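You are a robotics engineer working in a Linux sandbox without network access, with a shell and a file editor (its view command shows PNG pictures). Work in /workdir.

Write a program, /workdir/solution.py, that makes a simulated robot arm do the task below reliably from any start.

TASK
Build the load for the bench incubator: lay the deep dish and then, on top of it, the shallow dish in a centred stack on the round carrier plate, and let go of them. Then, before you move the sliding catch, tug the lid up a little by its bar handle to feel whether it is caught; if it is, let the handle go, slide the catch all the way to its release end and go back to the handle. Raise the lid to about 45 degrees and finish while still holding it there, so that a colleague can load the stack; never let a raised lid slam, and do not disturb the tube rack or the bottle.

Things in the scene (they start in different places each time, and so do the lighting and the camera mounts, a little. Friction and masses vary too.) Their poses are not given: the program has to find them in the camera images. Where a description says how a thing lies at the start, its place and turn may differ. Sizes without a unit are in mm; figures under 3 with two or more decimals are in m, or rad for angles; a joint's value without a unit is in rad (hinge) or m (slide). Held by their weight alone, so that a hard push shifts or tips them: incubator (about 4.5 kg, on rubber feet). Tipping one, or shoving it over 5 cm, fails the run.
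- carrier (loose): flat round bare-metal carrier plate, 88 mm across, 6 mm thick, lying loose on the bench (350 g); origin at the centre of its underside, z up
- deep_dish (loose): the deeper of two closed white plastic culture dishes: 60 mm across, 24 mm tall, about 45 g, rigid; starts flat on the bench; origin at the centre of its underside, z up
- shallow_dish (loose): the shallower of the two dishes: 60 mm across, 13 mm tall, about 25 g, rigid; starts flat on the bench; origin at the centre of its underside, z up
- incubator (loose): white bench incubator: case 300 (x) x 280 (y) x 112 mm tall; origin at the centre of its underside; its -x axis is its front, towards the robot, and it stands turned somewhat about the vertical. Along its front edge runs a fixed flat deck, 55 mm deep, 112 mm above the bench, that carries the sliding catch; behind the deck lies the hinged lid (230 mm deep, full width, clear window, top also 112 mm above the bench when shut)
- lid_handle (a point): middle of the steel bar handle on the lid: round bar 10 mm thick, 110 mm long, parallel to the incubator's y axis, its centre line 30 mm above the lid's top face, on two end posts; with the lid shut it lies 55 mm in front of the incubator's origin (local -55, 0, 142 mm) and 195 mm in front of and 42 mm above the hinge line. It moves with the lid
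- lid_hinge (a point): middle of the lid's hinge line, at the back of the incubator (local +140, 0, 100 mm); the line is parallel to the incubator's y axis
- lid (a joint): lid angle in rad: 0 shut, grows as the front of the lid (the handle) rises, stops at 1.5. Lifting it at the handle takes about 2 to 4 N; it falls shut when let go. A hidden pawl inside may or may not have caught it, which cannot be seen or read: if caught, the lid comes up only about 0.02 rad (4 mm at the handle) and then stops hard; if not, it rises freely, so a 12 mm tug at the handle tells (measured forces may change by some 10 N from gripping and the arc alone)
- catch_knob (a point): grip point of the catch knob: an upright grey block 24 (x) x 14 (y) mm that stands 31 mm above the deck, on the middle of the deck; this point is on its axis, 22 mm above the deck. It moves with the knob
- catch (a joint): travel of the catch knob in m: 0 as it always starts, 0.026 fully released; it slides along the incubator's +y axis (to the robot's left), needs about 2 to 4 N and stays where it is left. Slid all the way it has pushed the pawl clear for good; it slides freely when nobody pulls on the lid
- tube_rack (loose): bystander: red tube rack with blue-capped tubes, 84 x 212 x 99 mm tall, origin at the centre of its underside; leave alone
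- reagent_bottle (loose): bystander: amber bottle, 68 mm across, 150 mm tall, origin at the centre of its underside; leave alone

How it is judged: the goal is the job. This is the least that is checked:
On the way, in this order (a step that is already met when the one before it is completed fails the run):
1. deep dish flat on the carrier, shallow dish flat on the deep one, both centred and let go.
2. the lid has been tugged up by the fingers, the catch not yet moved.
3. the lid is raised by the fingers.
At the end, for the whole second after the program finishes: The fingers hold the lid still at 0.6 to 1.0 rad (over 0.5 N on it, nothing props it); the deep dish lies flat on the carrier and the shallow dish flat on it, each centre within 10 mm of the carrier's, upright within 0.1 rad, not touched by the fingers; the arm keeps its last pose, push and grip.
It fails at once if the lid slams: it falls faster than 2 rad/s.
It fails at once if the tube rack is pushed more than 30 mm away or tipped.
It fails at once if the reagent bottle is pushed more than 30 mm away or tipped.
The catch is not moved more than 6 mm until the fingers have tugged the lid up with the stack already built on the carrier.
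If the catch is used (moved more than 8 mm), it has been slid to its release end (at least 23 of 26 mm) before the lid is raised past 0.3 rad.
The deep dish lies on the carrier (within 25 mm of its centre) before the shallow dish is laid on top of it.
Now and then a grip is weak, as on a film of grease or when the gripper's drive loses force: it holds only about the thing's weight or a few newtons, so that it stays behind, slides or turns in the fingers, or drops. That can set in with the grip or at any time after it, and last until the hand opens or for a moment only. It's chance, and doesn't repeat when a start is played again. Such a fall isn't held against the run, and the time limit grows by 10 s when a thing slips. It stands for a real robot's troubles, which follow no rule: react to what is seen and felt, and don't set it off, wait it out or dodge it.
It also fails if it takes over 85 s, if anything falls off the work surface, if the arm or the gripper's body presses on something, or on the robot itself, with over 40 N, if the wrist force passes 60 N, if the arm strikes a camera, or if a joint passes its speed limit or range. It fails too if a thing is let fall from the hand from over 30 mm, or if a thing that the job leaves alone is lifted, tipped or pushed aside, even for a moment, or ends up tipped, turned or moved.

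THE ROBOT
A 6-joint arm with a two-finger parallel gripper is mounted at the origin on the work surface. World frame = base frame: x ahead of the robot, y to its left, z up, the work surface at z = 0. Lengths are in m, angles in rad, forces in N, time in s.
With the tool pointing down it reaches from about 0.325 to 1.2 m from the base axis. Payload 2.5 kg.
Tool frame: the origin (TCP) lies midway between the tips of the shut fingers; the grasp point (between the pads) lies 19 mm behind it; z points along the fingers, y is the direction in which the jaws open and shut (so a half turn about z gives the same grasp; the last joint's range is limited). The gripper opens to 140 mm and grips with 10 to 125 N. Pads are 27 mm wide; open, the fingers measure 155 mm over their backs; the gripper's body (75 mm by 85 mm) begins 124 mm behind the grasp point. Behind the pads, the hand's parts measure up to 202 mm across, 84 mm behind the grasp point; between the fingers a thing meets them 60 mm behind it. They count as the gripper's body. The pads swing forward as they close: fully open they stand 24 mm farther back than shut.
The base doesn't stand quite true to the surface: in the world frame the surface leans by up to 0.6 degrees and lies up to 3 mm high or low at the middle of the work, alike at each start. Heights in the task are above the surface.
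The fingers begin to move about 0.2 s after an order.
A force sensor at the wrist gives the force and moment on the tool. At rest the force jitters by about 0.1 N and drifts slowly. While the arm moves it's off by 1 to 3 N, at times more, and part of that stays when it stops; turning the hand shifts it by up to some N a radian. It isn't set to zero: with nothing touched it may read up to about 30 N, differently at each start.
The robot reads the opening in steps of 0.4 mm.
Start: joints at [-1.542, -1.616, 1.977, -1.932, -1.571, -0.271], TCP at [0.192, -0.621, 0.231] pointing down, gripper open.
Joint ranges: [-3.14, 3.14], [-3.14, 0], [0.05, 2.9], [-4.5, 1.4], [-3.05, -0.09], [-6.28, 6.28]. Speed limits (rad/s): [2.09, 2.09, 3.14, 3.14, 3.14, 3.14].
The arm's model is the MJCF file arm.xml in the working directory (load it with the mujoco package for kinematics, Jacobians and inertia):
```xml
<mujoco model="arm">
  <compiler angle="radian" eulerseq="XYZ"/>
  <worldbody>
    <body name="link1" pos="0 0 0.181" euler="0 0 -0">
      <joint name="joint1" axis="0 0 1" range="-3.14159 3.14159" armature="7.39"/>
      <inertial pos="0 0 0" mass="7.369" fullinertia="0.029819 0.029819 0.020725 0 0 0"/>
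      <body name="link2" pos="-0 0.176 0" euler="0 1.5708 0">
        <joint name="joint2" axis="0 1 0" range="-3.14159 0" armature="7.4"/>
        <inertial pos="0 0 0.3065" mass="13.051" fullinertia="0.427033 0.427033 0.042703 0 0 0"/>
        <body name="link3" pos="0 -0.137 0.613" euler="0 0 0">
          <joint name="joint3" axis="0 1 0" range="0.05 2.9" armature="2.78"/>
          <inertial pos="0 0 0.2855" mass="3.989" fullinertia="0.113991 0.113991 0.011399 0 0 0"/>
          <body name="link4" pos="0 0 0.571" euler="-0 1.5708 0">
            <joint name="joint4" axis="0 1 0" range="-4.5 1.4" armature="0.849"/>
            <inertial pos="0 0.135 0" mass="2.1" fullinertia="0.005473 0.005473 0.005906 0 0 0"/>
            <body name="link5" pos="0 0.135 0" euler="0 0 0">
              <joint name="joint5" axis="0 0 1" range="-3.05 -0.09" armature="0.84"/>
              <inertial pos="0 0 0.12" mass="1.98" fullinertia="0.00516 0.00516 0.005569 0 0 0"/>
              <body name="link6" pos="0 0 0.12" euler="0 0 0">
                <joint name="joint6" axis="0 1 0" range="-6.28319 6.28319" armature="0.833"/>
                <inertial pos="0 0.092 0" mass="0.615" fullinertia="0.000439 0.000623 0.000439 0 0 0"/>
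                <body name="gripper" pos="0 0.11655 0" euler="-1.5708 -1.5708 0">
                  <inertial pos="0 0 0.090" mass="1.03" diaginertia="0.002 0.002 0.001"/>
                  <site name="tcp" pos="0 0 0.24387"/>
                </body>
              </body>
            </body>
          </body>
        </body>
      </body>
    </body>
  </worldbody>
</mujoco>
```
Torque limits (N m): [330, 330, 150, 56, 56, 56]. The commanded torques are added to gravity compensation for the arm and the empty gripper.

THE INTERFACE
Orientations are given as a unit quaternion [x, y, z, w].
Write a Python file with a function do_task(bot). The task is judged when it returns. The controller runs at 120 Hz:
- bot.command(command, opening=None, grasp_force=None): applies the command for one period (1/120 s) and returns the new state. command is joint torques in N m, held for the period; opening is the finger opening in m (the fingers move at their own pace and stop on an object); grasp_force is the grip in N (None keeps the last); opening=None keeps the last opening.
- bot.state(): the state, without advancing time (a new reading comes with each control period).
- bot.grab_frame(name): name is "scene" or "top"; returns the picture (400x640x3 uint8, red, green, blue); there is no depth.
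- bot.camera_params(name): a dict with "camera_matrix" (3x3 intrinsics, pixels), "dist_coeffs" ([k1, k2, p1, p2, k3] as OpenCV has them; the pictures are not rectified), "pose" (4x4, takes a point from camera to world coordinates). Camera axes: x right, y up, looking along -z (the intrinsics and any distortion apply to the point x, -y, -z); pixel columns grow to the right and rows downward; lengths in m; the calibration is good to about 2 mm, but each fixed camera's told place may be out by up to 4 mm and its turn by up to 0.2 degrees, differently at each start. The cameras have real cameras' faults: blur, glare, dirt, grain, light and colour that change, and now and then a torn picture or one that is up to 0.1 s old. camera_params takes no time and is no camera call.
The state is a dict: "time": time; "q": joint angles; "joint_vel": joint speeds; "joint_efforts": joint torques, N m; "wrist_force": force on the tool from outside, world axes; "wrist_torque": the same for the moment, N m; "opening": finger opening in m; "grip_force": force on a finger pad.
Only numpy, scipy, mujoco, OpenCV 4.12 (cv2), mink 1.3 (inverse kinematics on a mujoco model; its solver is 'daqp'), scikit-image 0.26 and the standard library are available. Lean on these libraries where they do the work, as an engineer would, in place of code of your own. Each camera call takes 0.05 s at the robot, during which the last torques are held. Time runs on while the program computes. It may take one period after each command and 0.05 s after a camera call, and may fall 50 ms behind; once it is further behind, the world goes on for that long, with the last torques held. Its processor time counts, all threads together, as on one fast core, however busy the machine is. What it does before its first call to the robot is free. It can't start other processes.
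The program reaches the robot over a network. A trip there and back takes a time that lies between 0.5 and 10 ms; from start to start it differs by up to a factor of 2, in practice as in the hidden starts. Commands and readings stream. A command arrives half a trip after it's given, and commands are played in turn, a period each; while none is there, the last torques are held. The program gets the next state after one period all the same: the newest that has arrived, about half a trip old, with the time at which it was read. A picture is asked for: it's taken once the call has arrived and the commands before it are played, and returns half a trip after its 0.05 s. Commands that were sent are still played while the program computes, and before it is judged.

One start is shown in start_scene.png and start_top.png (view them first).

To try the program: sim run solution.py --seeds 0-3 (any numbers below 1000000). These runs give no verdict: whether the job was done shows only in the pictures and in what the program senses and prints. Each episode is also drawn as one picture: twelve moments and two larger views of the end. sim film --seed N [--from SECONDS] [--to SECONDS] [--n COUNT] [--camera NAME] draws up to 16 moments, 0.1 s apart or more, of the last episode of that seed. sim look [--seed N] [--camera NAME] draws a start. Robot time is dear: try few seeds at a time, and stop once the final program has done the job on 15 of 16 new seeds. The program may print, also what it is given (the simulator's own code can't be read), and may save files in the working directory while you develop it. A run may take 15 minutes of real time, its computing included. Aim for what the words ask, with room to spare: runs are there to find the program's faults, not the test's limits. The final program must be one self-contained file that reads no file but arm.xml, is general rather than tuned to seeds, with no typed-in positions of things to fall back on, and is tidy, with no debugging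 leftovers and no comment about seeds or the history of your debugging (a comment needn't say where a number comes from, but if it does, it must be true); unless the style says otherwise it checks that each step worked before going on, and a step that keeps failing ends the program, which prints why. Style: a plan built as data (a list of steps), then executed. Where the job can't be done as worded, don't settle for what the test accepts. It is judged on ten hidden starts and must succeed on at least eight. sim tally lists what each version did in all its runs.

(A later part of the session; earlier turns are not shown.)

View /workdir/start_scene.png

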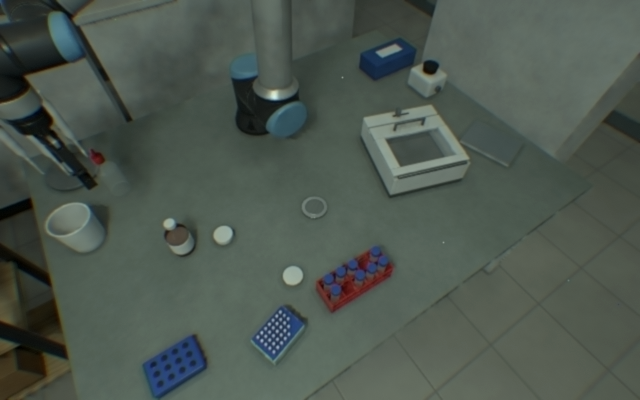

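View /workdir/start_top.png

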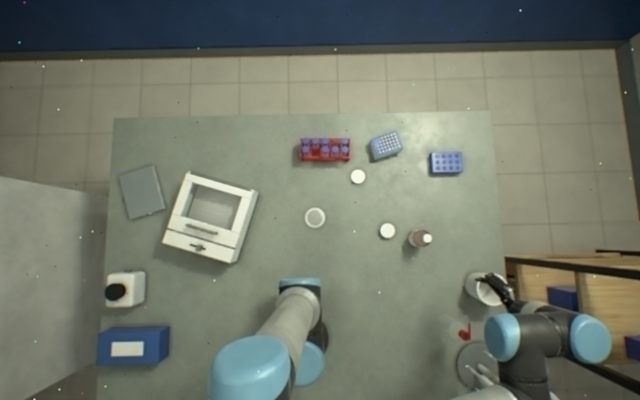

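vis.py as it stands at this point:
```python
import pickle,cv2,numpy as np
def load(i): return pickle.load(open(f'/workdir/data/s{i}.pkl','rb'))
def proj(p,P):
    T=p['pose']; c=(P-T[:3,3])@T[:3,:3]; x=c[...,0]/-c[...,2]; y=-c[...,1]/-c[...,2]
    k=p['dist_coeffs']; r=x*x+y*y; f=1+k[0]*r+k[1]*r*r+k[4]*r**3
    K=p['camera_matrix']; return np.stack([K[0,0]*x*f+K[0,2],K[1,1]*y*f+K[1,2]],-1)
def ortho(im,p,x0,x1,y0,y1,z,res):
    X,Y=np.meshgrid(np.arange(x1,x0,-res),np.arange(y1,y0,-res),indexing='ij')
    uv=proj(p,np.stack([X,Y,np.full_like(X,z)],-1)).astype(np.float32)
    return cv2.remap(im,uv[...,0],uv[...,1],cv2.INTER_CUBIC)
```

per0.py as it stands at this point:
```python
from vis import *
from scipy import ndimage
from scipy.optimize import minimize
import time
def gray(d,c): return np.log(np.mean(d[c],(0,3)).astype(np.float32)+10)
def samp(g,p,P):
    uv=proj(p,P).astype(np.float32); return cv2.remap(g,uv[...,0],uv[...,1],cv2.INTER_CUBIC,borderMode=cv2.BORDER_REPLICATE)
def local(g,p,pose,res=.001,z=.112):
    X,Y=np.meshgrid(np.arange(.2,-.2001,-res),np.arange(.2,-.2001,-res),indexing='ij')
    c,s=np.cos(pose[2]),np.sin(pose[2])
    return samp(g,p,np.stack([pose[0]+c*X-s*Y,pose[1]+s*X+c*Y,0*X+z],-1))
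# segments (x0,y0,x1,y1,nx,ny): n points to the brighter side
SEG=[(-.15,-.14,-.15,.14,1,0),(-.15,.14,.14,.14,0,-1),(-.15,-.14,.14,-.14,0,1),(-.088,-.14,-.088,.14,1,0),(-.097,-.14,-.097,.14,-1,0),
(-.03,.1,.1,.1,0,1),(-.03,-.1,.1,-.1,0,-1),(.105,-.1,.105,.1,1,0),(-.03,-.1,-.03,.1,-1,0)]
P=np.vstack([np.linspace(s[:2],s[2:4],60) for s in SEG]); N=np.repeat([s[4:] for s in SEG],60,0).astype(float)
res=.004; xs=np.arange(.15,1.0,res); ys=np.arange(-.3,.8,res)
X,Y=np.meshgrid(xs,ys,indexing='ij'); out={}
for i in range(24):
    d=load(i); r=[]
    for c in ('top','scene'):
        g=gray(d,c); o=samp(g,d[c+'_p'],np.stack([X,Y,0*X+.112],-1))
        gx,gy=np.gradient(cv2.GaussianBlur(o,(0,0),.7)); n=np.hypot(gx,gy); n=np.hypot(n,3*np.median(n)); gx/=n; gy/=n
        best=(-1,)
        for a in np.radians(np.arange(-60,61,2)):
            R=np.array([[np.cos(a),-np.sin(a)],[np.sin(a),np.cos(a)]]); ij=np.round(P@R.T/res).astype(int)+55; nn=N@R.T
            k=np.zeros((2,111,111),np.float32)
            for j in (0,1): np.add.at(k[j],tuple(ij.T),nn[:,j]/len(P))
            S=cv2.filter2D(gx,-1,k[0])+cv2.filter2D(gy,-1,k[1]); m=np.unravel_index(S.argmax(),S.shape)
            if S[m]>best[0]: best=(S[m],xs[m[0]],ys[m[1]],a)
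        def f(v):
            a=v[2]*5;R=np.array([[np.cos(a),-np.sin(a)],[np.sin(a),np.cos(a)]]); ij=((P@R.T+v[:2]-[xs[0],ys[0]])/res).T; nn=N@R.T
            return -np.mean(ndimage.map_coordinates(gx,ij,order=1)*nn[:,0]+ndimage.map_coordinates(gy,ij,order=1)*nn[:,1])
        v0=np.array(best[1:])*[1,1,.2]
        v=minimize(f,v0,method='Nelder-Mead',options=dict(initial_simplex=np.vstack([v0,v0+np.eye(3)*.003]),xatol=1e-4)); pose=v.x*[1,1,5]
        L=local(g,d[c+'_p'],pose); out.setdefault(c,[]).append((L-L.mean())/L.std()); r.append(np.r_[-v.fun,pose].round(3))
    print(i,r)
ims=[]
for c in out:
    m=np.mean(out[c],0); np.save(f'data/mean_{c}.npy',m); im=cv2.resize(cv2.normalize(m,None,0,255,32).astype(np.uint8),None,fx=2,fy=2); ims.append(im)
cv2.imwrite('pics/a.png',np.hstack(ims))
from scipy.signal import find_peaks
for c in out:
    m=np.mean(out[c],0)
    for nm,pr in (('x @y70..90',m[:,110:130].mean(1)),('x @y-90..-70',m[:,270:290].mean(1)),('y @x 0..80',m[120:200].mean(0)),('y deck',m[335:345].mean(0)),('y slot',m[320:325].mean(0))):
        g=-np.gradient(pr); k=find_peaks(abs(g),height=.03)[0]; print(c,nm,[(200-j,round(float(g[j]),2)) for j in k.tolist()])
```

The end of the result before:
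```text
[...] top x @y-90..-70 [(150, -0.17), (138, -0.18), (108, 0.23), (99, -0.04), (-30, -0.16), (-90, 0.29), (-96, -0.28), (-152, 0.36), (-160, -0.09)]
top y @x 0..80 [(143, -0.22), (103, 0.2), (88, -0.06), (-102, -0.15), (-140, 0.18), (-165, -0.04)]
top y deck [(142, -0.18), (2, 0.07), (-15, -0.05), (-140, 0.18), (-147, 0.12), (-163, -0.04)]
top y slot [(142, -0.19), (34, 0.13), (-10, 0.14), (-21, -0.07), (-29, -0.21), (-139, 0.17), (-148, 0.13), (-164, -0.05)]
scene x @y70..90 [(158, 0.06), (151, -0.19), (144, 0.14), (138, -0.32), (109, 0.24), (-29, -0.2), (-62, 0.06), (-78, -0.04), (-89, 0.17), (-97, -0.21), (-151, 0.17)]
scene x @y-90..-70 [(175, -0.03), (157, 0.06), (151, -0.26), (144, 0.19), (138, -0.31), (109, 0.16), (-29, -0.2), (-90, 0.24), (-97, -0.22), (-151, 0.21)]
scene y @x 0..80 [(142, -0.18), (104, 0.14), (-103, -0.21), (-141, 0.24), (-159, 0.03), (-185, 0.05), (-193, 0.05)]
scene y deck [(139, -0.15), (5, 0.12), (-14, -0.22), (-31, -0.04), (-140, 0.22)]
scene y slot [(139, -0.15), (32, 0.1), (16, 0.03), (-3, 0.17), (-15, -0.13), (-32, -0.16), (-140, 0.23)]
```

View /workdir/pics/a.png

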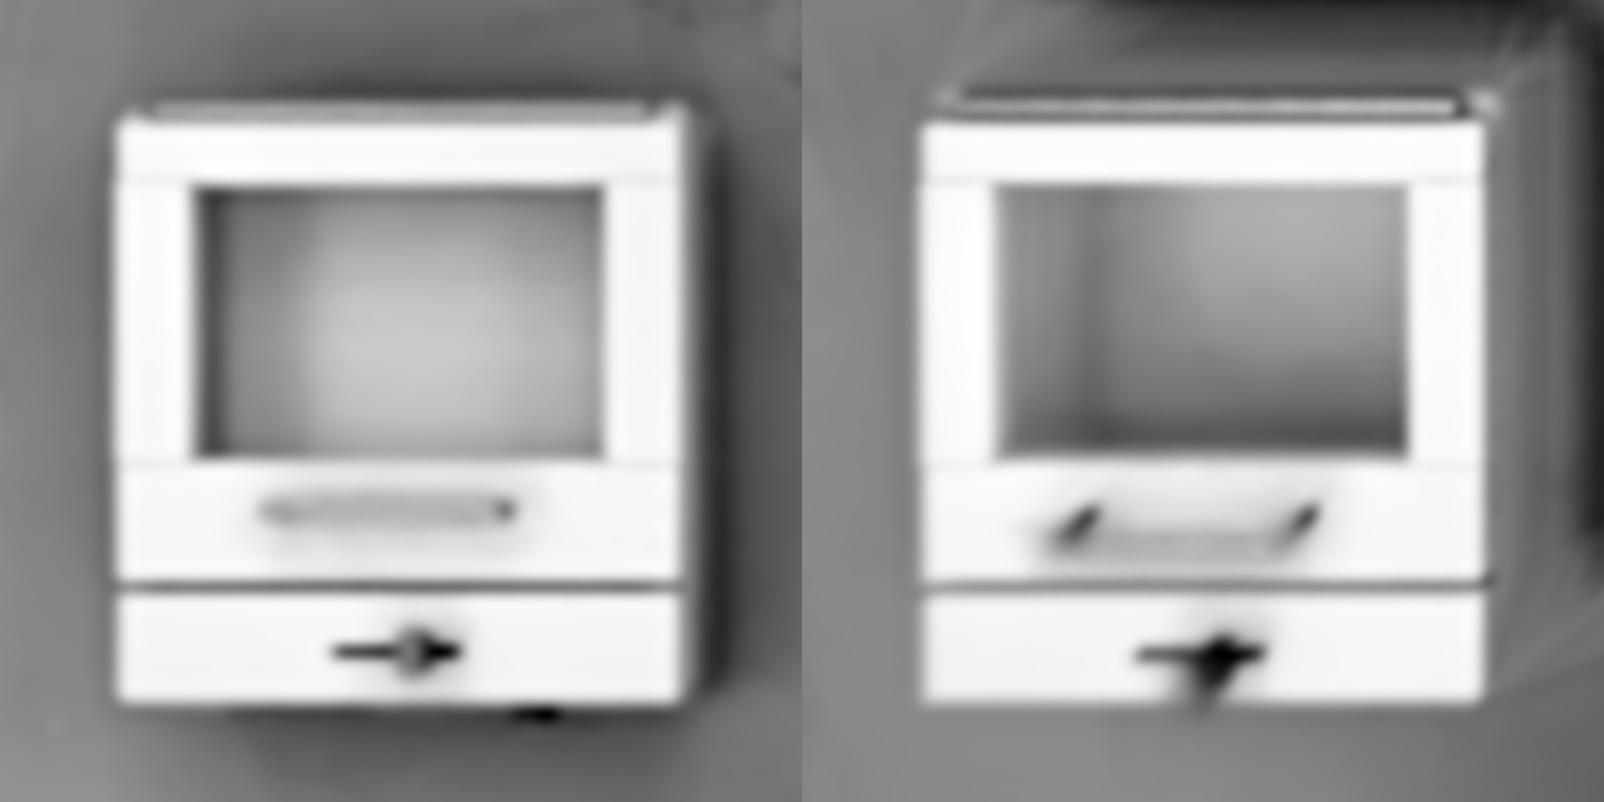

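```bash
cd /workdir; cat > p_head.py <<'E'
"""Stack two culture dishes on the carrier plate, then open the incubator's lid and hold it.

Things are found by matching their outlines in both cameras' pictures, redrawn as plan views.
The arm runs under Cartesian impedance control with the hand pointing down; heights, the
pawl and the catch's end stop are found by feel.  PLAN, at the end, lists the steps.
"""
from dataclasses import dataclass

import cv2
import mujoco
import numpy as np
from scipy import linalg, ndimage, optimize
from skimage.feature import peak_local_max

cv2.setNumThreads(1)

DT = 1 / 120
UP = np.array([0.0, 0.0, 1.0])

# Sizes of things (m).  Points on the incubator are in its own frame.
DISH_RADIUS = 0.030
DISH_HEIGHT = {"deep": 0.024, "shallow": 0.013}
CARRIER_RADIUS, CARRIER_HEIGHT = 0.044, 0.006
BOTTLE_RADIUS, BOTTLE_SHOULDER, BOTTLE_HEIGHT = 0.034, 0.115, 0.150
RACK_HEIGHT = 0.099
CASE_HALF, CASE_HEIGHT = (0.150, 0.140), 0.112
HANDLE = np.array([-0.055, 0.0, 0.142])
HINGE = np.array([0.140, 0.0, 0.100])
KNOB = np.array([-0.1225, -0.013, 0.134])
BAR_THICKNESS, KNOB_THICKNESS, CATCH_TRAVEL = 0.010, 0.014, 0.026


class StepFailed(Exception):
    """A step did not have the effect it should have had."""


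def rot2(angle):
    c, s = np.cos(angle), np.sin(angle)
    return np.array([[c, -s], [s, c]])


def heading(angle):
    return np.array([np.cos(angle), np.sin(angle)])


E
cat > p_vision.py <<'E'
# ---------------------------------------------------------------- vision

@dataclass
class Grid:
    """A level raster: cell (i, j) lies at corner + step * (i, j)."""
    corner: np.ndarray
    step: float
    shape: tuple

    @classmethod
    def around(cls, centre, half, step):
        n = round(half / step)
        return cls(np.asarray(centre) - n * step, step, (2 * n + 1, 2 * n + 1))

    def xy(self, cells):
        return self.corner + self.step * np.asarray(cells)

    def distance_from(self, xy):
        i, j = np.ogrid[:self.shape[0], :self.shape[1]]
        x, y = self.corner - xy
        return np.hypot(x + self.step * i, y + self.step * j)


# The part of the bench that is searched: what lies ahead of the robot and in its reach.
BENCH = Grid(np.array([0.22, -0.66]), 0.003, (260, 440))
BENCH_COARSE = Grid(BENCH.corner, 0.006, (130, 220))


@dataclass
class Outline:
    """Edge points of a level face, with normals that point to the brighter side."""
    points: np.ndarray
    normals: np.ndarray
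    signed: bool = True  # False if either side may be the brighter one

    @classmethod
    def circle(cls, radius, signed=True, facing=0.0, span=2 * np.pi):
        outward = heading(facing + span * np.linspace(-0.5, 0.5, 72, endpoint=False)).T
        return cls(radius * outward, -outward, signed)

    @classmethod
    def lines(cls, *lines):
        """Each line runs from (x0, y0) to (x1, y1) with the brighter side on its left."""
        ends = np.reshape(lines, (-1, 2, 2))
        along = ends[:, 1] - ends[:, 0]
        left = along @ rot2(np.pi / 2).T / np.linalg.norm(along, axis=1, keepdims=True)
        share = np.linspace(0.05, 0.95, 40)[:, None, None]
        return cls((ends[:, 0] + share * along).reshape(-1, 2), np.tile(left, (len(share), 1)))

    def turned(self, yaw):
        return Outline(self.points @ rot2(yaw).T, self.normals @ rot2(yaw).T, self.signed)


INCUBATOR_TOP = Outline.lines(
    (-0.150, 0.140, -0.150, -0.140), (-0.150, -0.140, 0.140, -0.140),    # front, right side
    (0.140, 0.140, -0.150, 0.140), (0.139, -0.140, 0.139, 0.140),        # left side, back of lid
    (-0.089, 0.140, -0.089, -0.140), (-0.096, -0.140, -0.096, 0.140),    # gap behind the deck
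    (-0.029, -0.104, -0.029, 0.104), (0.110, 0.104, 0.110, -0.104),      # window
    (-0.029, 0.104, 0.110, 0.104), (0.110, -0.104, -0.029, -0.104))


class View:
    """One camera's picture, which can be redrawn as a plan view of any level plane."""

    def __init__(self, frames, params):
        self.params = params
        self.position = params["pose"][:3, 3]
        grey = [cv2.cvtColor(f, cv2.COLOR_RGB2GRAY).astype(np.float32) for f in frames]
        detail = np.array([np.diff(np.log(g[::2] + 10)).ravel() for g in grey])
        odd_one = np.corrcoef(detail).sum(axis=0).argmin()  # torn or blurred, if any is
        self.colour = np.mean([f for i, f in enumerate(frames) if i != odd_one], axis=0,
                              dtype=np.float32)
        self.grey = self.colour.mean(axis=2)

    def plan(self, image, grid, z):
        to_camera = np.diag([1.0, -1.0, -1.0]) @ self.params["pose"][:3, :3].T
        cell_to_ray = to_camera @ np.column_stack(
            [(0, grid.step, 0), (grid.step, 0, 0), np.append(grid.corner, z) - self.position])
        maps = cv2.initUndistortRectifyMap(
            self.params["camera_matrix"], self.params["dist_coeffs"], np.linalg.inv(cell_to_ray),
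            np.eye(3), grid.shape[::-1], cv2.CV_32FC1)
        return cv2.remap(image, *maps, cv2.INTER_CUBIC, borderMode=cv2.BORDER_REPLICATE)

    def slant(self, xy, z):
        """How far the point seen at xy on level z moves per metre that the level is raised."""
        return (self.position[:2] - xy) / (self.position[2] - z)

    def edges(self, grid, z):
        """Brightness gradient as a complex number, scaled to length 1 where it is distinct."""
        gx, gy = np.gradient(cv2.GaussianBlur(self.plan(self.grey, grid, z), (0, 0), 0.7))
        size = np.hypot(gx, gy)
        noise = 3 * cv2.GaussianBlur(np.minimum(size, 2 * np.median(size)), (0, 0), 10) + 0.05
        return (gx + 1j * gy) / np.hypot(size, noise)

    def fit(self, outline, xy, z, yaw=None):
        """Refine an outline's place (and turn, if given).  Returns xy, yaw and a 0..1 quality."""
        grid = Grid.around(xy, np.linalg.norm(outline.points, axis=1).max() + 0.025, 0.001)
        plan = self.plan(self.grey, grid, z)
        for reach in (7, 4, 3):
            shape = outline.turned(yaw or 0.0)
            steps = np.arange(-reach, reach + 0.1, 0.25)
            cells = ((shape.points + xy - grid.corner) / grid.step)[:, None] \
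                + steps[:, None] * shape.normals[:, None]
            profiles = ndimage.map_coordinates(plan, np.moveaxis(cells, 2, 0), order=1)
            slope = np.gradient(ndimage.uniform_filter1d(profiles, 5, axis=1), axis=1)
            slope = slope if outline.signed else np.abs(slope)
            offset, strength = steps[slope.argmax(axis=1)], slope.max(axis=1)
            found = (np.abs(offset) < reach - 0.5) & (strength > 0)
            weight = found * np.clip(strength / max(np.median(strength), 1e-3), 0, 1)
            # Unknowns, in mm: shift, the swelling of bright areas by blur, turn at 100 mm.
            columns = [*shape.normals.T, np.ones(len(offset))]
            if yaw is not None:
                columns.append(10 * np.sum(shape.points @ rot2(np.pi / 2).T * shape.normals, 1))
            design = np.column_stack(columns)
            prior = np.diag([0.05, 0.05, 1.0, 0.05][:len(columns)])
            rows = np.vstack([weight[:, None] * design, prior])
            wanted = np.append(weight * offset, np.zeros(len(prior)))
            move = optimize.least_squares(lambda v: rows @ v - wanted, np.zeros(len(prior)),
                                          jac=lambda v: rows.copy(), loss="soft_l1", f_scale=0.5,
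                                          xtol=1e-3, ftol=1e-3).x
            xy = xy + move[:2] / 1000
            if yaw is not None:
                yaw += move[3] / 100
        return xy, yaw, np.mean(found & (np.abs(design @ move - offset) < 1.5))

    def fit_disc(self, radius, xy, z, signed=True):
        """Fit a disc's top face, leaving out the stretch where its wall faces the camera."""
        away = -self.slant(xy, z)
        rim = Outline.circle(radius, signed, np.arctan2(away[1], away[0]), np.radians(250))
        xy, _, quality = self.fit(rim, xy, z)
        return xy, quality


def match(edges, grid, outline):
    """How well (up to 1) the edges agree with the outline centred on each cell."""
    cells = np.round(outline.points / grid.step).astype(int)
    half = np.abs(cells).max()
    normals = outline.normals @ (1, 1j)
    if not outline.signed:
        edges, normals = edges ** 2, normals ** 2
    kernel = np.zeros((2 * half + 1, 2 * half + 1), np.complex64)
    np.add.at(kernel, tuple((cells + half).T), normals / len(cells))
    return sum(cv2.filter2D(part(edges).astype(np.float32), -1, part(kernel).copy(),
                            borderType=cv2.BORDER_CONSTANT) for part in (np.real, np.imag))


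def agree(scores, cells=5):
    """Mean of the cameras' score maps, allowing for the errors in their calibration."""
    return np.mean([0.8 * ndimage.maximum_filter(s, cells) + 0.2 * s for s in scores], axis=0)


def peak(score, grid):
    return grid.xy(np.unravel_index(score.argmax(), score.shape)), score.max()


def peak_near(score, grid, xy, radius):
    return peak(np.where(grid.distance_from(xy) < radius, score, -1), grid)[0]


def find_incubator(views):
    """Each camera's (xy, yaw, quality) for the incubator, whose front is towards the robot."""
    grid = BENCH_COARSE
    edges = [v.edges(grid, CASE_HEIGHT) for v in views]
    both = np.mean(edges, axis=0)
    yaws = np.radians(np.arange(-80, 81, 3))
    peaks = [peak(match(both, grid, INCUBATOR_TOP.turned(yaw)), grid) for yaw in yaws]
    best = np.argmax([score for _, score in peaks])
    fits = []
    for view, own in zip(views, edges):
        xy = peak_near(match(own, grid, INCUBATOR_TOP.turned(yaws[best])), grid, peaks[best][0],
                       0.012)
        fits.append(view.fit(INCUBATOR_TOP, xy, CASE_HEIGHT, yaws[best]))
    return fits


def tint(view):
    """Each pixel's red and blue excess over green, relative to the bench around it."""
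    colour = np.log(cv2.GaussianBlur(view.colour, (0, 0), 0.8) + 12)
    excess = colour[..., [0, 2]] - colour[..., [1]]
    small = excess[::8, ::8]
    bench = ndimage.median_filter(small, (11, 11, 1))
    return excess - cv2.resize(bench, excess.shape[1::-1])


E
cat p_head.py p_vision.py > v1.py; cat > t1.py <<'E'
from vis import load
from v1 import *
import time
np.set_printoptions(suppress=True,linewidth=200,precision=2)
ims=[];tt=[]
for i in range(24):
    d=load(i); t0=time.process_time()
    V=[View(d[c],d[c+'_p']) for c in ('top','scene')]; t1=time.process_time()
    inc=find_incubator(V); t2=time.process_time()
    E=[v.edges(BENCH,.018) for v in V]
    S=[match(e,BENCH,Outline.circle(.030)) for e in E]; A=agree(S)
    pk=peak_local_max(A,min_distance=8,num_peaks=4,exclude_border=False)
    E=[v.edges(BENCH,.006) for v in V]
    C=[match(e,BENCH,Outline.circle(.044,False)) for e in E]; B=agree(C)
    pc=peak_local_max(B,min_distance=8,num_peaks=3,exclude_border=False)
    t3=time.process_time()
    print(i,'inc',1e3*(inc[1][0]-inc[0][0]),np.array([inc[1][1]-inc[0][1],inc[0][2],inc[1][2]]),'dish',A[tuple(pk.T)],'car',B[tuple(pc.T)],np.array([t1-t0,t2-t1,t3-t2]))
    r=[v.fit_disc(.044,peak_near(s,BENCH,BENCH.xy(pc[0]),.012),.006,False) for v,s in zip(V,C)]
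    print('    car',r[0][0],1e3*(r[1][0]-r[0][0]),np.array([r[0][1],r[1][1]])); dl=r[1][0]-r[0][0]
    for p in pk[:3]:
        r=[v.fit_disc(.030,peak_near(s,BENCH,BENCH.xy(p),.012),.018) for v,s in zip(V,S)]
        b=V[1].slant(r[1][0],.018)-V[0].slant(r[0][0],.018); e=r[1][0]-r[0][0]-dl; h=-e@b/(b@b)
        print('    dish',r[0][0],'h %.1f res %.1f'%(18+1e3*h,1e3*np.linalg.norm(e+h*b)),np.array([r[0][1],r[1][1]]))
    if i in (0,4,9,11,18,21,15,8):
        row=[]
        for v in V:
            t=v.plan(tint(v),BENCH,.1); row.append(np.clip(128+np.dstack([t[...,1],0*t[...,0],t[...,0]])*300,0,255).astype(np.uint8)[::-1,::-1])
        ims.append(np.hstack(row))
cv2.imwrite('pics/a.png',np.vstack([np.hstack(ims[k:k+2]) for k in range(0,8,2)]))
E
python t1.py
```

View /workdir/pics/a.png

```text
0 inc [-8.52  1.66] [-0.    0.93  0.76] dish [0.98 0.97 0.55 0.48] car [0.94 0.58 0.52] [0.04 0.28 0.08]
    car [ 0.57 -0.15] [-9.17  0.91] [0.96 1.  ]
    dish [ 0.48 -0.21] h 13.5 res 0.8 [0.97 1.  ]
    dish [ 0.43 -0.35] h 24.8 res 1.2 [0.85 1.  ]
    dish [0.44 0.16] h 5.7 res 2.2 [0.76 0.6 ]
1 inc [ 6.03 -6.87] [0.   0.9  0.86] dish [0.99 0.97 0.57 0.53] car [0.97 0.54 0.42] [0.04 0.3  0.11]
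    car [ 0.5  -0.15] [ 4.67 -5.39] [0.89 1.  ]
    dish [ 0.57 -0.33] h 22.6 res 1.4 [0.9 1. ]
    dish [ 0.64 -0.24] h 11.9 res 1.1 [0.79 1.  ]
    dish [ 0.83 -0.38] h 27.2 res 1.6 [0.72 0.53]
2 inc [1.79 0.  ] [0.   0.82 0.73] dish [0.99 0.99 0.56 0.51] car [0.76 0.67 0.61] [0.03 0.3  0.11]
    car [ 0.44 -0.04] [ 7.65 -6.12] [1.   0.71]
    dish [ 0.5  -0.31] h 27.1 res 3.7 [0.93 0.94]
    dish [ 0.57 -0.41] h 38.3 res 4.6 [0.82 1.  ]
    dish [0.34 0.25] h 16.9 res 6.4 [0.58 0.71]
3 inc [-4.17  2.05] [0.   0.83 0.82] dish [0.99 0.99 0.56 0.56] car [0.85 0.62 0.54] [0.03 0.3  0.11]
    car [ 0.62 -0.13] [-4.36  2.67] [0.99 1.  ]
    dish [ 0.67 -0.27] h 14.0 res 0.3 [0.88 1.  ]
    dish [ 0.38 -0.2 ] h 24.4 res 0.8 [0.88 0.93]
    dish [0.34 0.21] h 17.4 res 18.9 [0.69 0.68]
4 inc [ 0.13 -1.8 ] [0.   0.88 0.79] dish [0.99 0.99 0.53 0.51] car [0.91 0.65 0.56] [0.03 0.3  0.11]
    car [ 0.55 -0.13] [ 0.63 -1.12] [1.   0.99]
    dish [ 0.58 -0.3 ] h 11.6 res 0.8 [0.99 1.  ]
    dish [ 0.48 -0.38] h 22.3 res 0.9 [0.9  0.92]
    dish [0.43 0.18] h 5.9 res 2.1 [0.76 0.79]
5 inc [-1.39  4.56] [0.   0.75 0.77] dish [0.99 0.99 0.48 0.45] car [0.97 0.61 0.48] [0.03 0.3  0.11]
    car [ 0.48 -0.1 ] [-2.04  1.13] [0.96 0.97]
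    dish [ 0.4  -0.29] h 22.8 res 1.1 [0.94 1.  ]
    dish [ 0.6  -0.23] h 11.5 res 1.5 [0.9  0.99]
    dish [0.48 0.17] h 4.6 res 1.5 [0.31 0.43]
6 inc [4.39 2.22] [0.   0.75 0.78] dish [0.99 0.99 0.53 0.51] car [0.86 0.53 0.44] [0.03 0.3  0.11]
    car [0.6  0.01] [3.08 1.93] [0.99 1.  ]
    dish [ 0.42 -0.24] h 14.5 res 0.7 [0.97 0.99]
    dish [ 0.57 -0.36] h 25.2 res 0.1 [0.83 1.  ]
    dish [0.47 0.28] h 15.6 res 0.3 [0.74 0.44]
7 inc [2.46 3.88] [-0.01  0.86  0.8 ] dish [0.99 0.99 0.57 0.52] car [0.94 0.7  0.56] [0.03 0.31 0.11]
    car [ 0.47 -0.16] [-1.53  3.06] [0.9 1. ]
    dish [ 0.44 -0.42] h 14.2 res 0.6 [0.89 0.99]
    dish [ 0.58 -0.38] h 23.1 res 0.6 [0.9  0.99]
    dish [0.4  0.17] h 4.9 res 2.3 [0.67 0.65]
8 inc [ 7.57 -3.25] [0.   0.82 0.72] dish [0.98 0.98 0.53 0.51] car [0.84 0.56 0.41] [0.03 0.29 0.11]
    car [ 0.41 -0.15] [ 7.62 -0.96] [0.89 1.  ]
    dish [ 0.52 -0.42] h 27.8 res 0.3 [0.85 0.97]
    dish [ 0.54 -0.27] h 16.7 res 0.1 [0.93 1.  ]
    dish [0.41 0.16] h 31.3 res 21.4 [0.64 0.57]
9 inc [-6.9   3.27] [0.01 0.82 0.79] dish [0.98 0.97 0.51 0.5 ] car [0.92 0.65 0.54] [0.03 0.29 0.11]
    car [ 0.49 -0.07] [-7.05  2.12] [0.92 0.93]
    dish [ 0.43 -0.23] h 11.9 res 0.2 [1.   0.97]
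    dish [ 0.48 -0.37] h 22.8 res 0.2 [0.99 0.99]
    dish [ 0.49 -0.06] h 0.3 res 0.8 [0.6  0.71]
10 inc [3.24 3.71] [-0.    0.8   0.76] dish [0.98 0.98 0.54 0.52] car [0.96 0.47 0.43] [0.03 0.3  0.11]
    car [ 0.49 -0.14] [2.96 5.6 ] [0.97 1.  ]
    dish [ 0.53 -0.38] h 21.4 res 2.7 [0.92 0.97]
    dish [ 0.52 -0.27] h 11.5 res 1.8 [0.92 0.99]
    dish [0.4  0.13] h -1.4 res 15.4 [0.85 0.46]
11 inc [ 2.75 -3.04] [0.   0.8  0.76] dish [0.96 0.89 0.51 0.5 ] car [0.8  0.41 0.37] [0.03 0.31 0.11]
    car [ 0.52 -0.14] [ 1.72 -2.56] [0.99 0.96]
    dish [ 0.55 -0.39] h 14.0 res 0.9 [0.99 1.  ]
    dish [ 0.47 -0.35] h 25.1 res 0.1 [1.   0.99]
    dish [0.31 0.33] h 13.0 res 5.5 [0.75 0.62]
12 inc [ 6.54 -6.52] [0.   0.79 0.66] dish [0.99 0.99 0.55 0.54] car [0.97 0.68 0.43] [0.03 0.29 0.11]
    car [ 0.54 -0.1 ] [ 4.7  -3.56] [0.9 1. ]
    dish [ 0.53 -0.26] h 24.6 res 0.3 [0.97 0.99]
    dish [ 0.43 -0.35] h 14.2 res 0.7 [0.92 0.99]
    dish [0.35 0.3 ] h 15.6 res 2.0 [0.46 0.6 ]
13 inc [-1.35 -2.89] [-0.    0.81  0.68] dish [0.99 0.99 0.55 0.51] car [0.91 0.63 0.46] [0.03 0.28 0.1 ]
    car [ 0.61 -0.12] [-2.61 -1.03] [0.99 1.  ]
    dish [ 0.58 -0.25] h 14.2 res 0.0 [0.92 1.  ]
    dish [ 0.49 -0.21] h 25.0 res 1.1 [0.88 1.  ]
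    dish [0.45 0.21] h 18.2 res 0.2 [0.61 0.53]
14 inc [1.73 0.44] [-0.    0.82  0.77] dish [0.99 0.99 0.53 0.51] car [0.73 0.54 0.49] [0.03 0.23 0.08]
    car [ 0.54 -0.11] [ 0.08 -0.81] [0.94 0.9 ]
    dish [ 0.67 -0.23] h 23.6 res 1.3 [0.92 1.  ]
    dish [ 0.38 -0.18] h 12.4 res 0.9 [0.94 0.96]
    dish [0.48 0.47] h 35.5 res 8.4 [0.54 0.67]
15 inc [ 3.12 -3.  ] [0.   0.88 0.77] dish [0.99 0.99 0.64 0.6 ] car [0.96 0.63 0.57] [0.03 0.29 0.11]
    car [ 0.56 -0.09] [ 1.46 -1.15] [0.86 0.99]
    dish [ 0.55 -0.25] h 23.9 res 0.5 [0.96 1.  ]
    dish [ 0.39 -0.29] h 13.2 res 0.3 [0.88 0.99]
    dish [0.52 0.42] h 29.2 res 2.1 [0.46 0.93]
16 inc [6.46 4.26] [0.  0.8 0.8] dish [0.99 0.98 0.59 0.59] car [0.84 0.58 0.43] [0.03 0.3  0.17]
    car [ 0.53 -0.14] [5.34 6.84] [0.99 1.  ]
    dish [ 0.5  -0.28] h 23.9 res 0.2 [0.96 0.99]
    dish [ 0.44 -0.22] h 12.5 res 0.3 [0.96 0.99]
    dish [0.57 0.41] h 31.9 res 7.2 [0.56 0.47]
17 inc [ 8.29 -6.33] [0.   0.82 0.79] dish [0.99 0.94 0.53 0.51] car [0.93 0.67 0.49] [0.03 0.33 0.11]
    car [ 0.45 -0.19] [ 8.28 -5.19] [1.   0.99]
    dish [ 0.56 -0.21] h 25.3 res 0.3 [0.85 1.  ]
    dish [ 0.4  -0.29] h 12.9 res 0.8 [0.9 1. ]
    dish [0.54 0.27] h 34.6 res 8.2 [0.54 0.67]
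18 inc [ 7.02 -0.5 ] [-0.    0.75  0.7 ] dish [0.96 0.96 0.56 0.54] car [0.94 0.59 0.47] [0.03 0.31 0.11]
    car [ 0.5  -0.02] [4.94 0.17] [0.99 0.97]
    dish [ 0.64 -0.18] h 13.5 res 0.7 [1. 1.]
    dish [ 0.47 -0.36] h 26.0 res 0.6 [0.97 1.  ]
    dish [ 0.83 -0.39] h 29.6 res 2.0 [0.67 0.64]
19 inc [-3.51 -0.83] [-0.    0.79  0.76] dish [0.99 0.99 0.58 0.54] car [0.96 0.64 0.57] [0.04 0.26 0.1 ]
    car [ 0.55 -0.1 ] [-5.27 -1.79] [0.93 0.97]
    dish [ 0.47 -0.2 ] h 13.7 res 1.2 [0.88 1.  ]
    dish [ 0.5  -0.38] h 25.9 res 1.7 [0.94 0.99]
    dish [0.34 0.43] h 8.9 res 0.6 [0.47 0.57]
20 inc [ 4.97 -0.27] [-0.    0.73  0.78] dish [0.98 0.98 0.58 0.56] car [0.94 0.49 0.41] [0.03 0.26 0.11]
    car [ 0.5  -0.09] [ 3.16 -0.1 ] [0.96 0.99]
    dish [ 0.38 -0.34] h 26.1 res 1.5 [0.92 0.97]
    dish [ 0.52 -0.31] h 15.5 res 0.2 [0.79 0.99]
    dish [0.44 0.32] h 23.8 res 1.8 [0.53 0.57]
21 inc [-4.03 -2.68] [0.   0.88 0.8 ] dish [0.99 0.99 0.59 0.58] car [0.75 0.63 0.51] [0.03 0.3  0.11]
    car [ 0.47 -0.15] [-4.92 -3.23] [0.92 1.  ]
    dish [ 0.66 -0.26] h 22.8 res 0.3 [0.9  0.99]
    dish [ 0.4  -0.31] h 12.7 res 0.1 [0.93 0.9 ]
    dish [0.49 0.32] h 7.3 res 11.3 [0.47 0.61]
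22 inc [-1.1   3.13] [-0.    0.79  0.88] dish [0.99 0.99 0.53 0.49] car [0.96 0.65 0.53] [0.03 0.3  0.11]
    car [ 0.57 -0.16] [-1.89  3.51] [0.94 1.  ]
    dish [ 0.55 -0.28] h 13.1 res 0.1 [0.97 1.  ]
    dish [ 0.45 -0.28] h 23.7 res 0.2 [0.93 0.97]
    dish [ 0.58 -0.16] h -4.0 res 10.0 [0.71 0.56]
23 inc [0.04 4.1 ] [0.   0.89 0.83] dish [0.99 0.99 0.63 0.56] car [0.94 0.62 0.61] [0.03 0.3  0.11]
    car [ 0.58 -0.17] [-2.26  5.54] [0.99 1.  ]
    dish [ 0.52 -0.32] h 11.1 res 0.5 [0.9 1. ]
    dish [ 0.65 -0.26] h 23.3 res 0.3 [0.94 1.  ]
    dish [0.45 0.36] h 28.4 res 6.4 [0.5  0.67]
```

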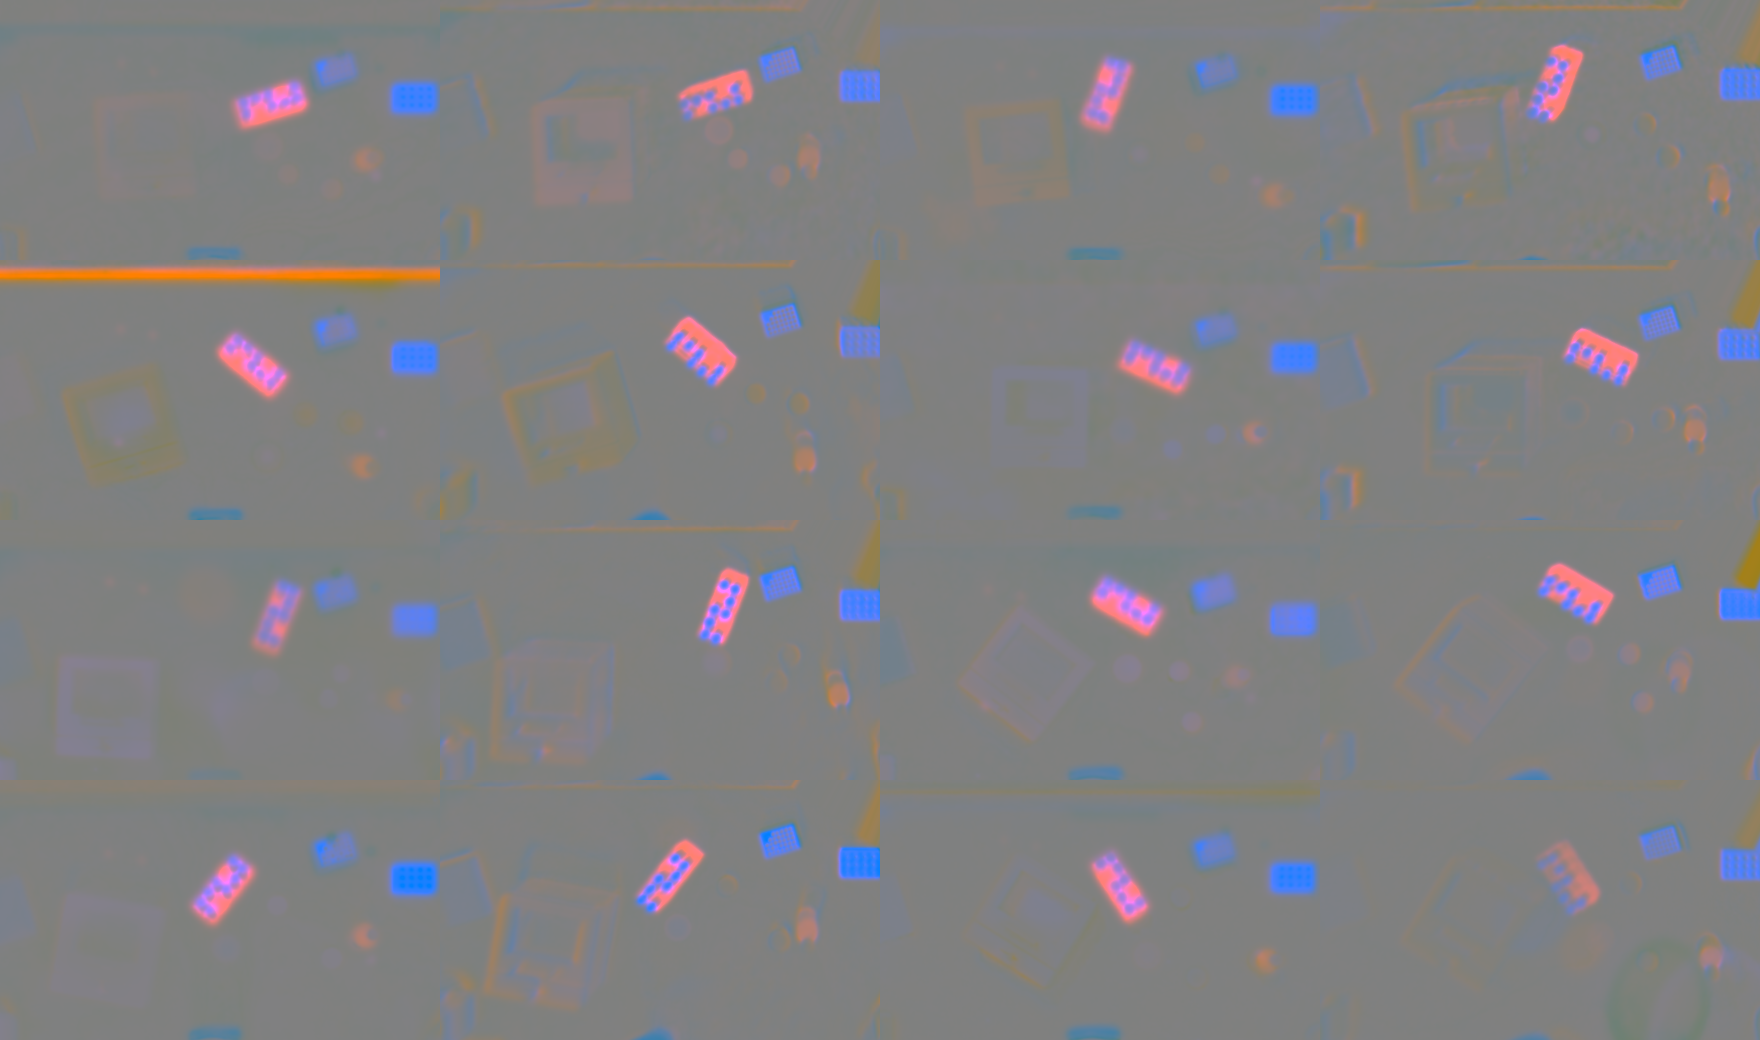

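```bash
cd /workdir; cat > t2.py <<'E'
from vis import load
from v1 import *
np.set_printoptions(suppress=True,linewidth=200,precision=2)
ims=[];bs=[];prof=[]
for i in range(24):
    d=load(i)
    V=[View(d[c],d[c+'_p']) for c in ('top','scene')]
    C=[match(v.edges(BENCH,.006),BENCH,Outline.circle(.044,False)) for v in V]; B=agree(C); p=peak(B,BENCH)[0]
    r=[v.fit_disc(.044,peak_near(s,BENCH,p,.012),.006,False)[0] for v,s in zip(V,C)]
    g=[Grid.around(x,.07,.001) for x in r]
    P=[v.plan(v.grey,k,.006) for v,k in zip(V,g)]
    ims.append(np.vstack([cv2.normalize(x,None,0,255,32).astype(np.uint8) for x in P]))
    R=np.round(g[0].distance_from(r[0])*1000).astype(int); pr=np.array([P[0][R==k].mean() for k in range(60)]); prof.append(np.gradient(pr)/np.abs(np.gradient(pr)).max())
    # bottle: cap
    res=[]
    caps=agree([match(v.edges(BENCH,.15),BENCH,Outline.circle(.016)) for v in V])
    red=np.mean([cv2.GaussianBlur(v.plan(tint(v)[...,0]-tint(v)[...,1],BENCH,.11),(0,0),4) for v in V],0)
    pk=peak_local_max(caps,min_distance=8,num_peaks=3)
    print(i,[(BENCH.xy(k),round(float(caps[tuple(k)]),2),round(float(red[tuple(k)]),2)) for k in pk])
    k=Grid.around(BENCH.xy(pk[0]),.07,.001)
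    bs.append(np.vstack([np.clip(v.plan(v.colour,k,z),0,255).astype(np.uint8)[...,::-1] for z in (.15,.11) for v in V]))
print(np.c_[np.arange(60),np.mean(prof,0)][25:52].T)
a=np.vstack([np.hstack(ims[:12]),np.hstack(ims[12:])]); cv2.imwrite('pics/a.png',np.vstack([np.dstack([a]*3),np.hstack(bs[:12])]))
E
python t2.py
```

View /workdir/pics/a.png

```text
0 [(array([ 0.52, -0.45]), 0.97, 0.12), (array([ 0.75, -0.23]), 0.56, 0.06), (array([ 0.67, -0.19]), 0.52, 0.07)]
1 [(array([ 0.47, -0.42]), 0.97, 0.12), (array([0.66, 0.29]), 0.61, -0.04), (array([ 0.73, -0.14]), 0.61, -0.13)]
2 [(array([ 0.41, -0.46]), 0.97, 0.15), (array([0.59, 0.37]), 0.57, 0.03), (array([ 0.51, -0.44]), 0.55, 0.02)]
3 [(array([ 0.37, -0.44]), 0.97, 0.17), (array([ 0.8 , -0.02]), 0.67, -0.02), (array([0.69, 0.08]), 0.58, -0.05)]
4 [(array([ 0.41, -0.54]), 0.97, 0.12), (array([0.68, 0.  ]), 0.73, -0.13), (array([ 0.72, -0.01]), 0.7, -0.1)]
5 [(array([ 0.53, -0.42]), 0.95, 0.13), (array([0.27, 0.6 ]), 0.56, 0.03), (array([0.68, 0.32]), 0.53, 0.03)]
6 [(array([ 0.34, -0.44]), 0.98, 0.13), (array([0.65, 0.42]), 0.58, 0.02), (array([0.65, 0.2 ]), 0.57, 0.0)]
7 [(array([ 0.48, -0.51]), 0.97, 0.13), (array([ 0.72, -0.04]), 0.7, 0.02), (array([ 0.62, -0.01]), 0.65, -0.07)]
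8 [(array([ 0.38, -0.44]), 0.93, 0.15), (array([0.59, 0.38]), 0.6, 0.05), (array([0.25, 0.63]), 0.54, 0.1)]
9 [(array([ 0.48, -0.47]), 0.95, 0.1), (array([ 0.69, -0.13]), 0.54, 0.2), (array([ 0.69, -0.17]), 0.53, -0.16)]
10 [(array([ 0.53, -0.48]), 0.97, 0.17), (array([ 0.78, -0.17]), 0.6, -0.02), (array([ 0.73, -0.1 ]), 0.59, -0.08)]
11 [(array([ 0.71, -0.16]), 0.69, -0.2), (array([ 0.73, -0.2 ]), 0.67, -0.18), (array([ 0.77, -0.22]), 0.64, -0.17)]
12 [(array([ 0.48, -0.47]), 0.98, 0.1), (array([0.58, 0.16]), 0.59, 0.03), (array([0.61, 0.38]), 0.58, 0.04)]
13 [(array([ 0.47, -0.49]), 0.98, 0.12), (array([ 0.8 , -0.13]), 0.55, 0.12), (array([ 0.79, -0.09]), 0.54, -0.02)]
14 [(array([ 0.44, -0.41]), 0.97, 0.07), (array([0.71, 0.26]), 0.57, 0.02), (array([ 0.72, -0.04]), 0.57, -0.1)]
15 [(array([ 0.53, -0.42]), 0.99, 0.05), (array([0.46, 0.28]), 0.59, -0.0), (array([0.56, 0.03]), 0.58, -0.01)]
16 [(array([ 0.42, -0.48]), 0.97, 0.07), (array([0.78, 0.26]), 0.57, 0.01), (array([0.49, 0.14]), 0.56, -0.0)]
17 [(array([ 0.37, -0.51]), 0.95, 0.11), (array([ 0.74, -0.01]), 0.58, 0.17), (array([0.63, 0.32]), 0.55, -0.03)]
18 [(array([ 0.53, -0.44]), 0.95, 0.11), (array([0.28, 0.6 ]), 0.62, -0.02), (array([0.59, 0.17]), 0.58, -0.01)]
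19 [(array([ 0.43, -0.47]), 0.98, 0.11), (array([0.57, 0.16]), 0.62, 0.02), (array([0.59, 0.38]), 0.58, 0.04)]
20 [(array([ 0.46, -0.51]), 0.89, 0.13), (array([0.67, 0.2 ]), 0.57, 0.04), (array([ 0.77, -0.04]), 0.55, 0.02)]
21 [(array([ 0.46, -0.51]), 0.97, 0.08), (array([ 0.61, -0.09]), 0.61, -0.05), (array([ 0.67, -0.04]), 0.61, -0.0)]
22 [(array([ 0.5 , -0.42]), 0.97, 0.12), (array([ 0.75, -0.03]), 0.54, -0.1), (array([0.55, 0.41]), 0.54, 0.0)]
23 [(array([ 0.39, -0.49]), 0.98, 0.15), (array([ 0.71, -0.14]), 0.61, -0.14), (array([ 0.7 , -0.17]), 0.61, -0.13)]
[[25.   26.   27.   28.   29.   30.   31.   32.   33.   34.   35.   36.   37.   38.   39.   40.   41.   42.   43.   44.   45.   46.   47.   48.   49.   50.   51.  ]
 [ 0.04  0.09  0.14  0.21  0.29  0.36  0.42  0.43  0.43  0.38  0.27  0.14 -0.02 -0.19 -0.38 -0.58 -0.76 -0.9  -0.98 -0.96 -0.86 -0.71 -0.51 -0.3  -0.12  0.02  0.11]]
```

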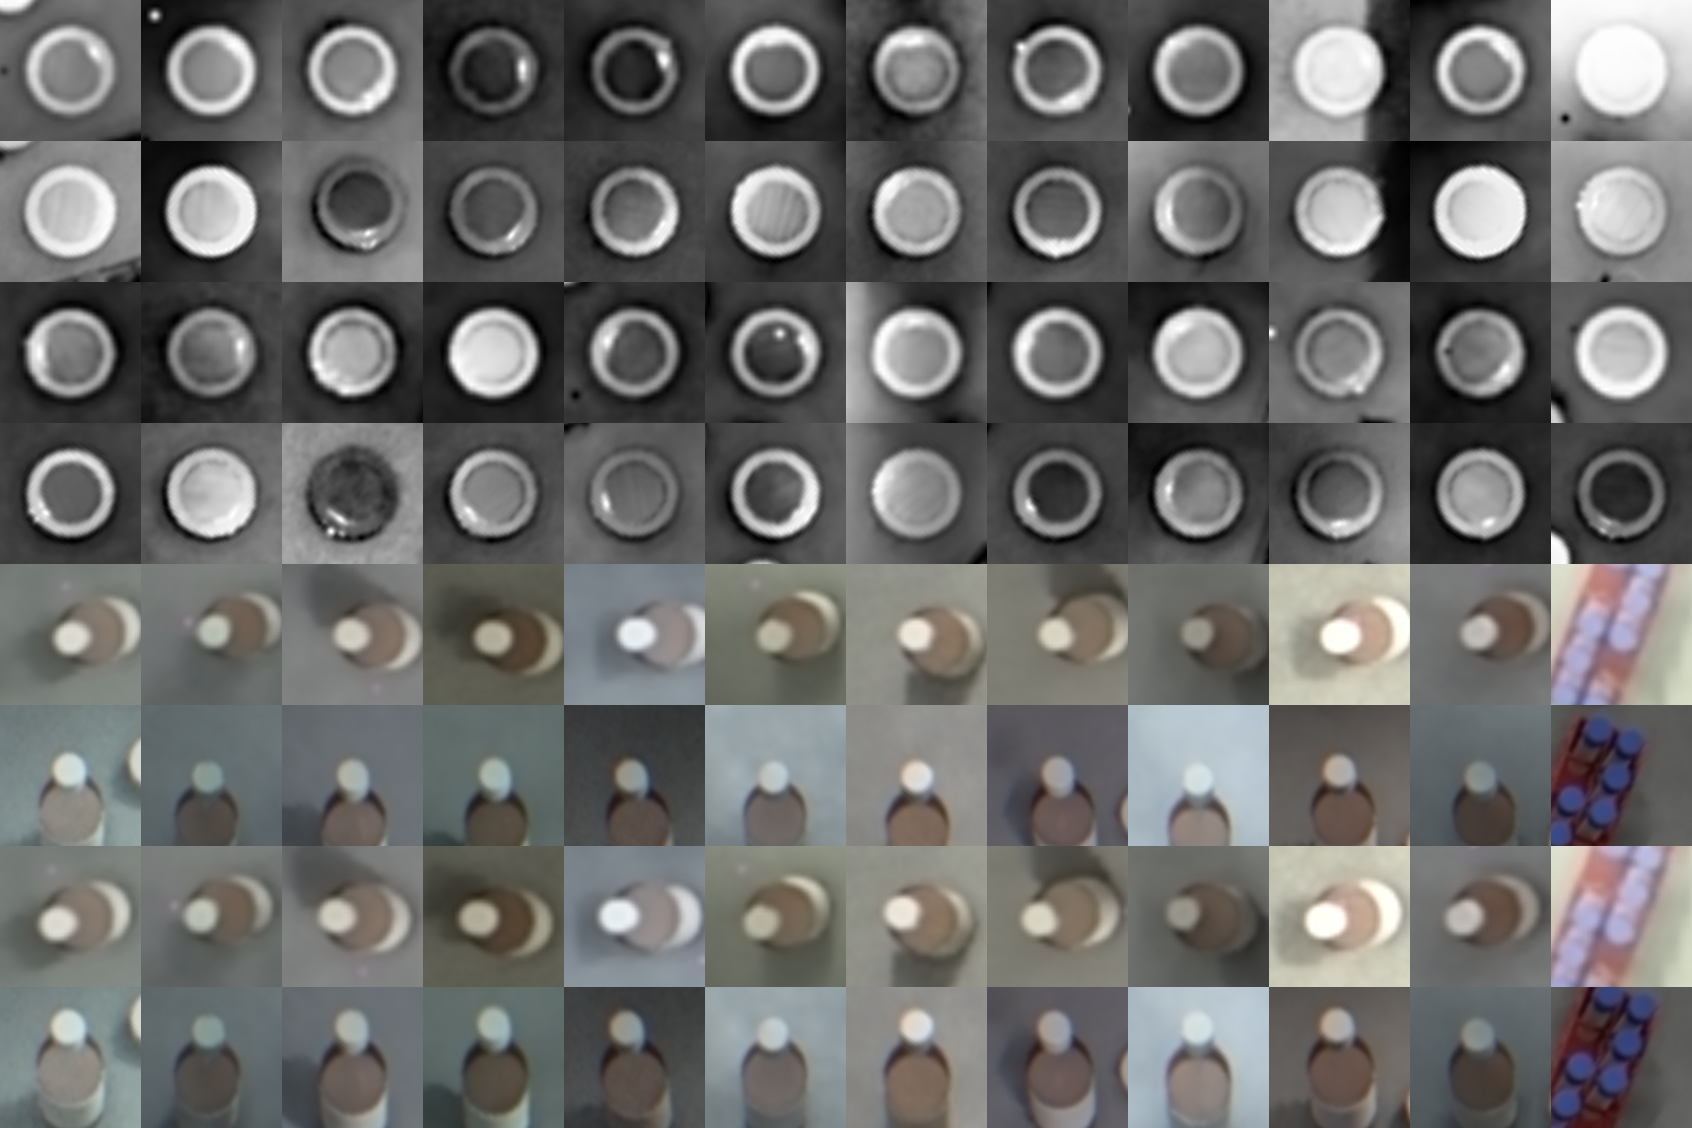

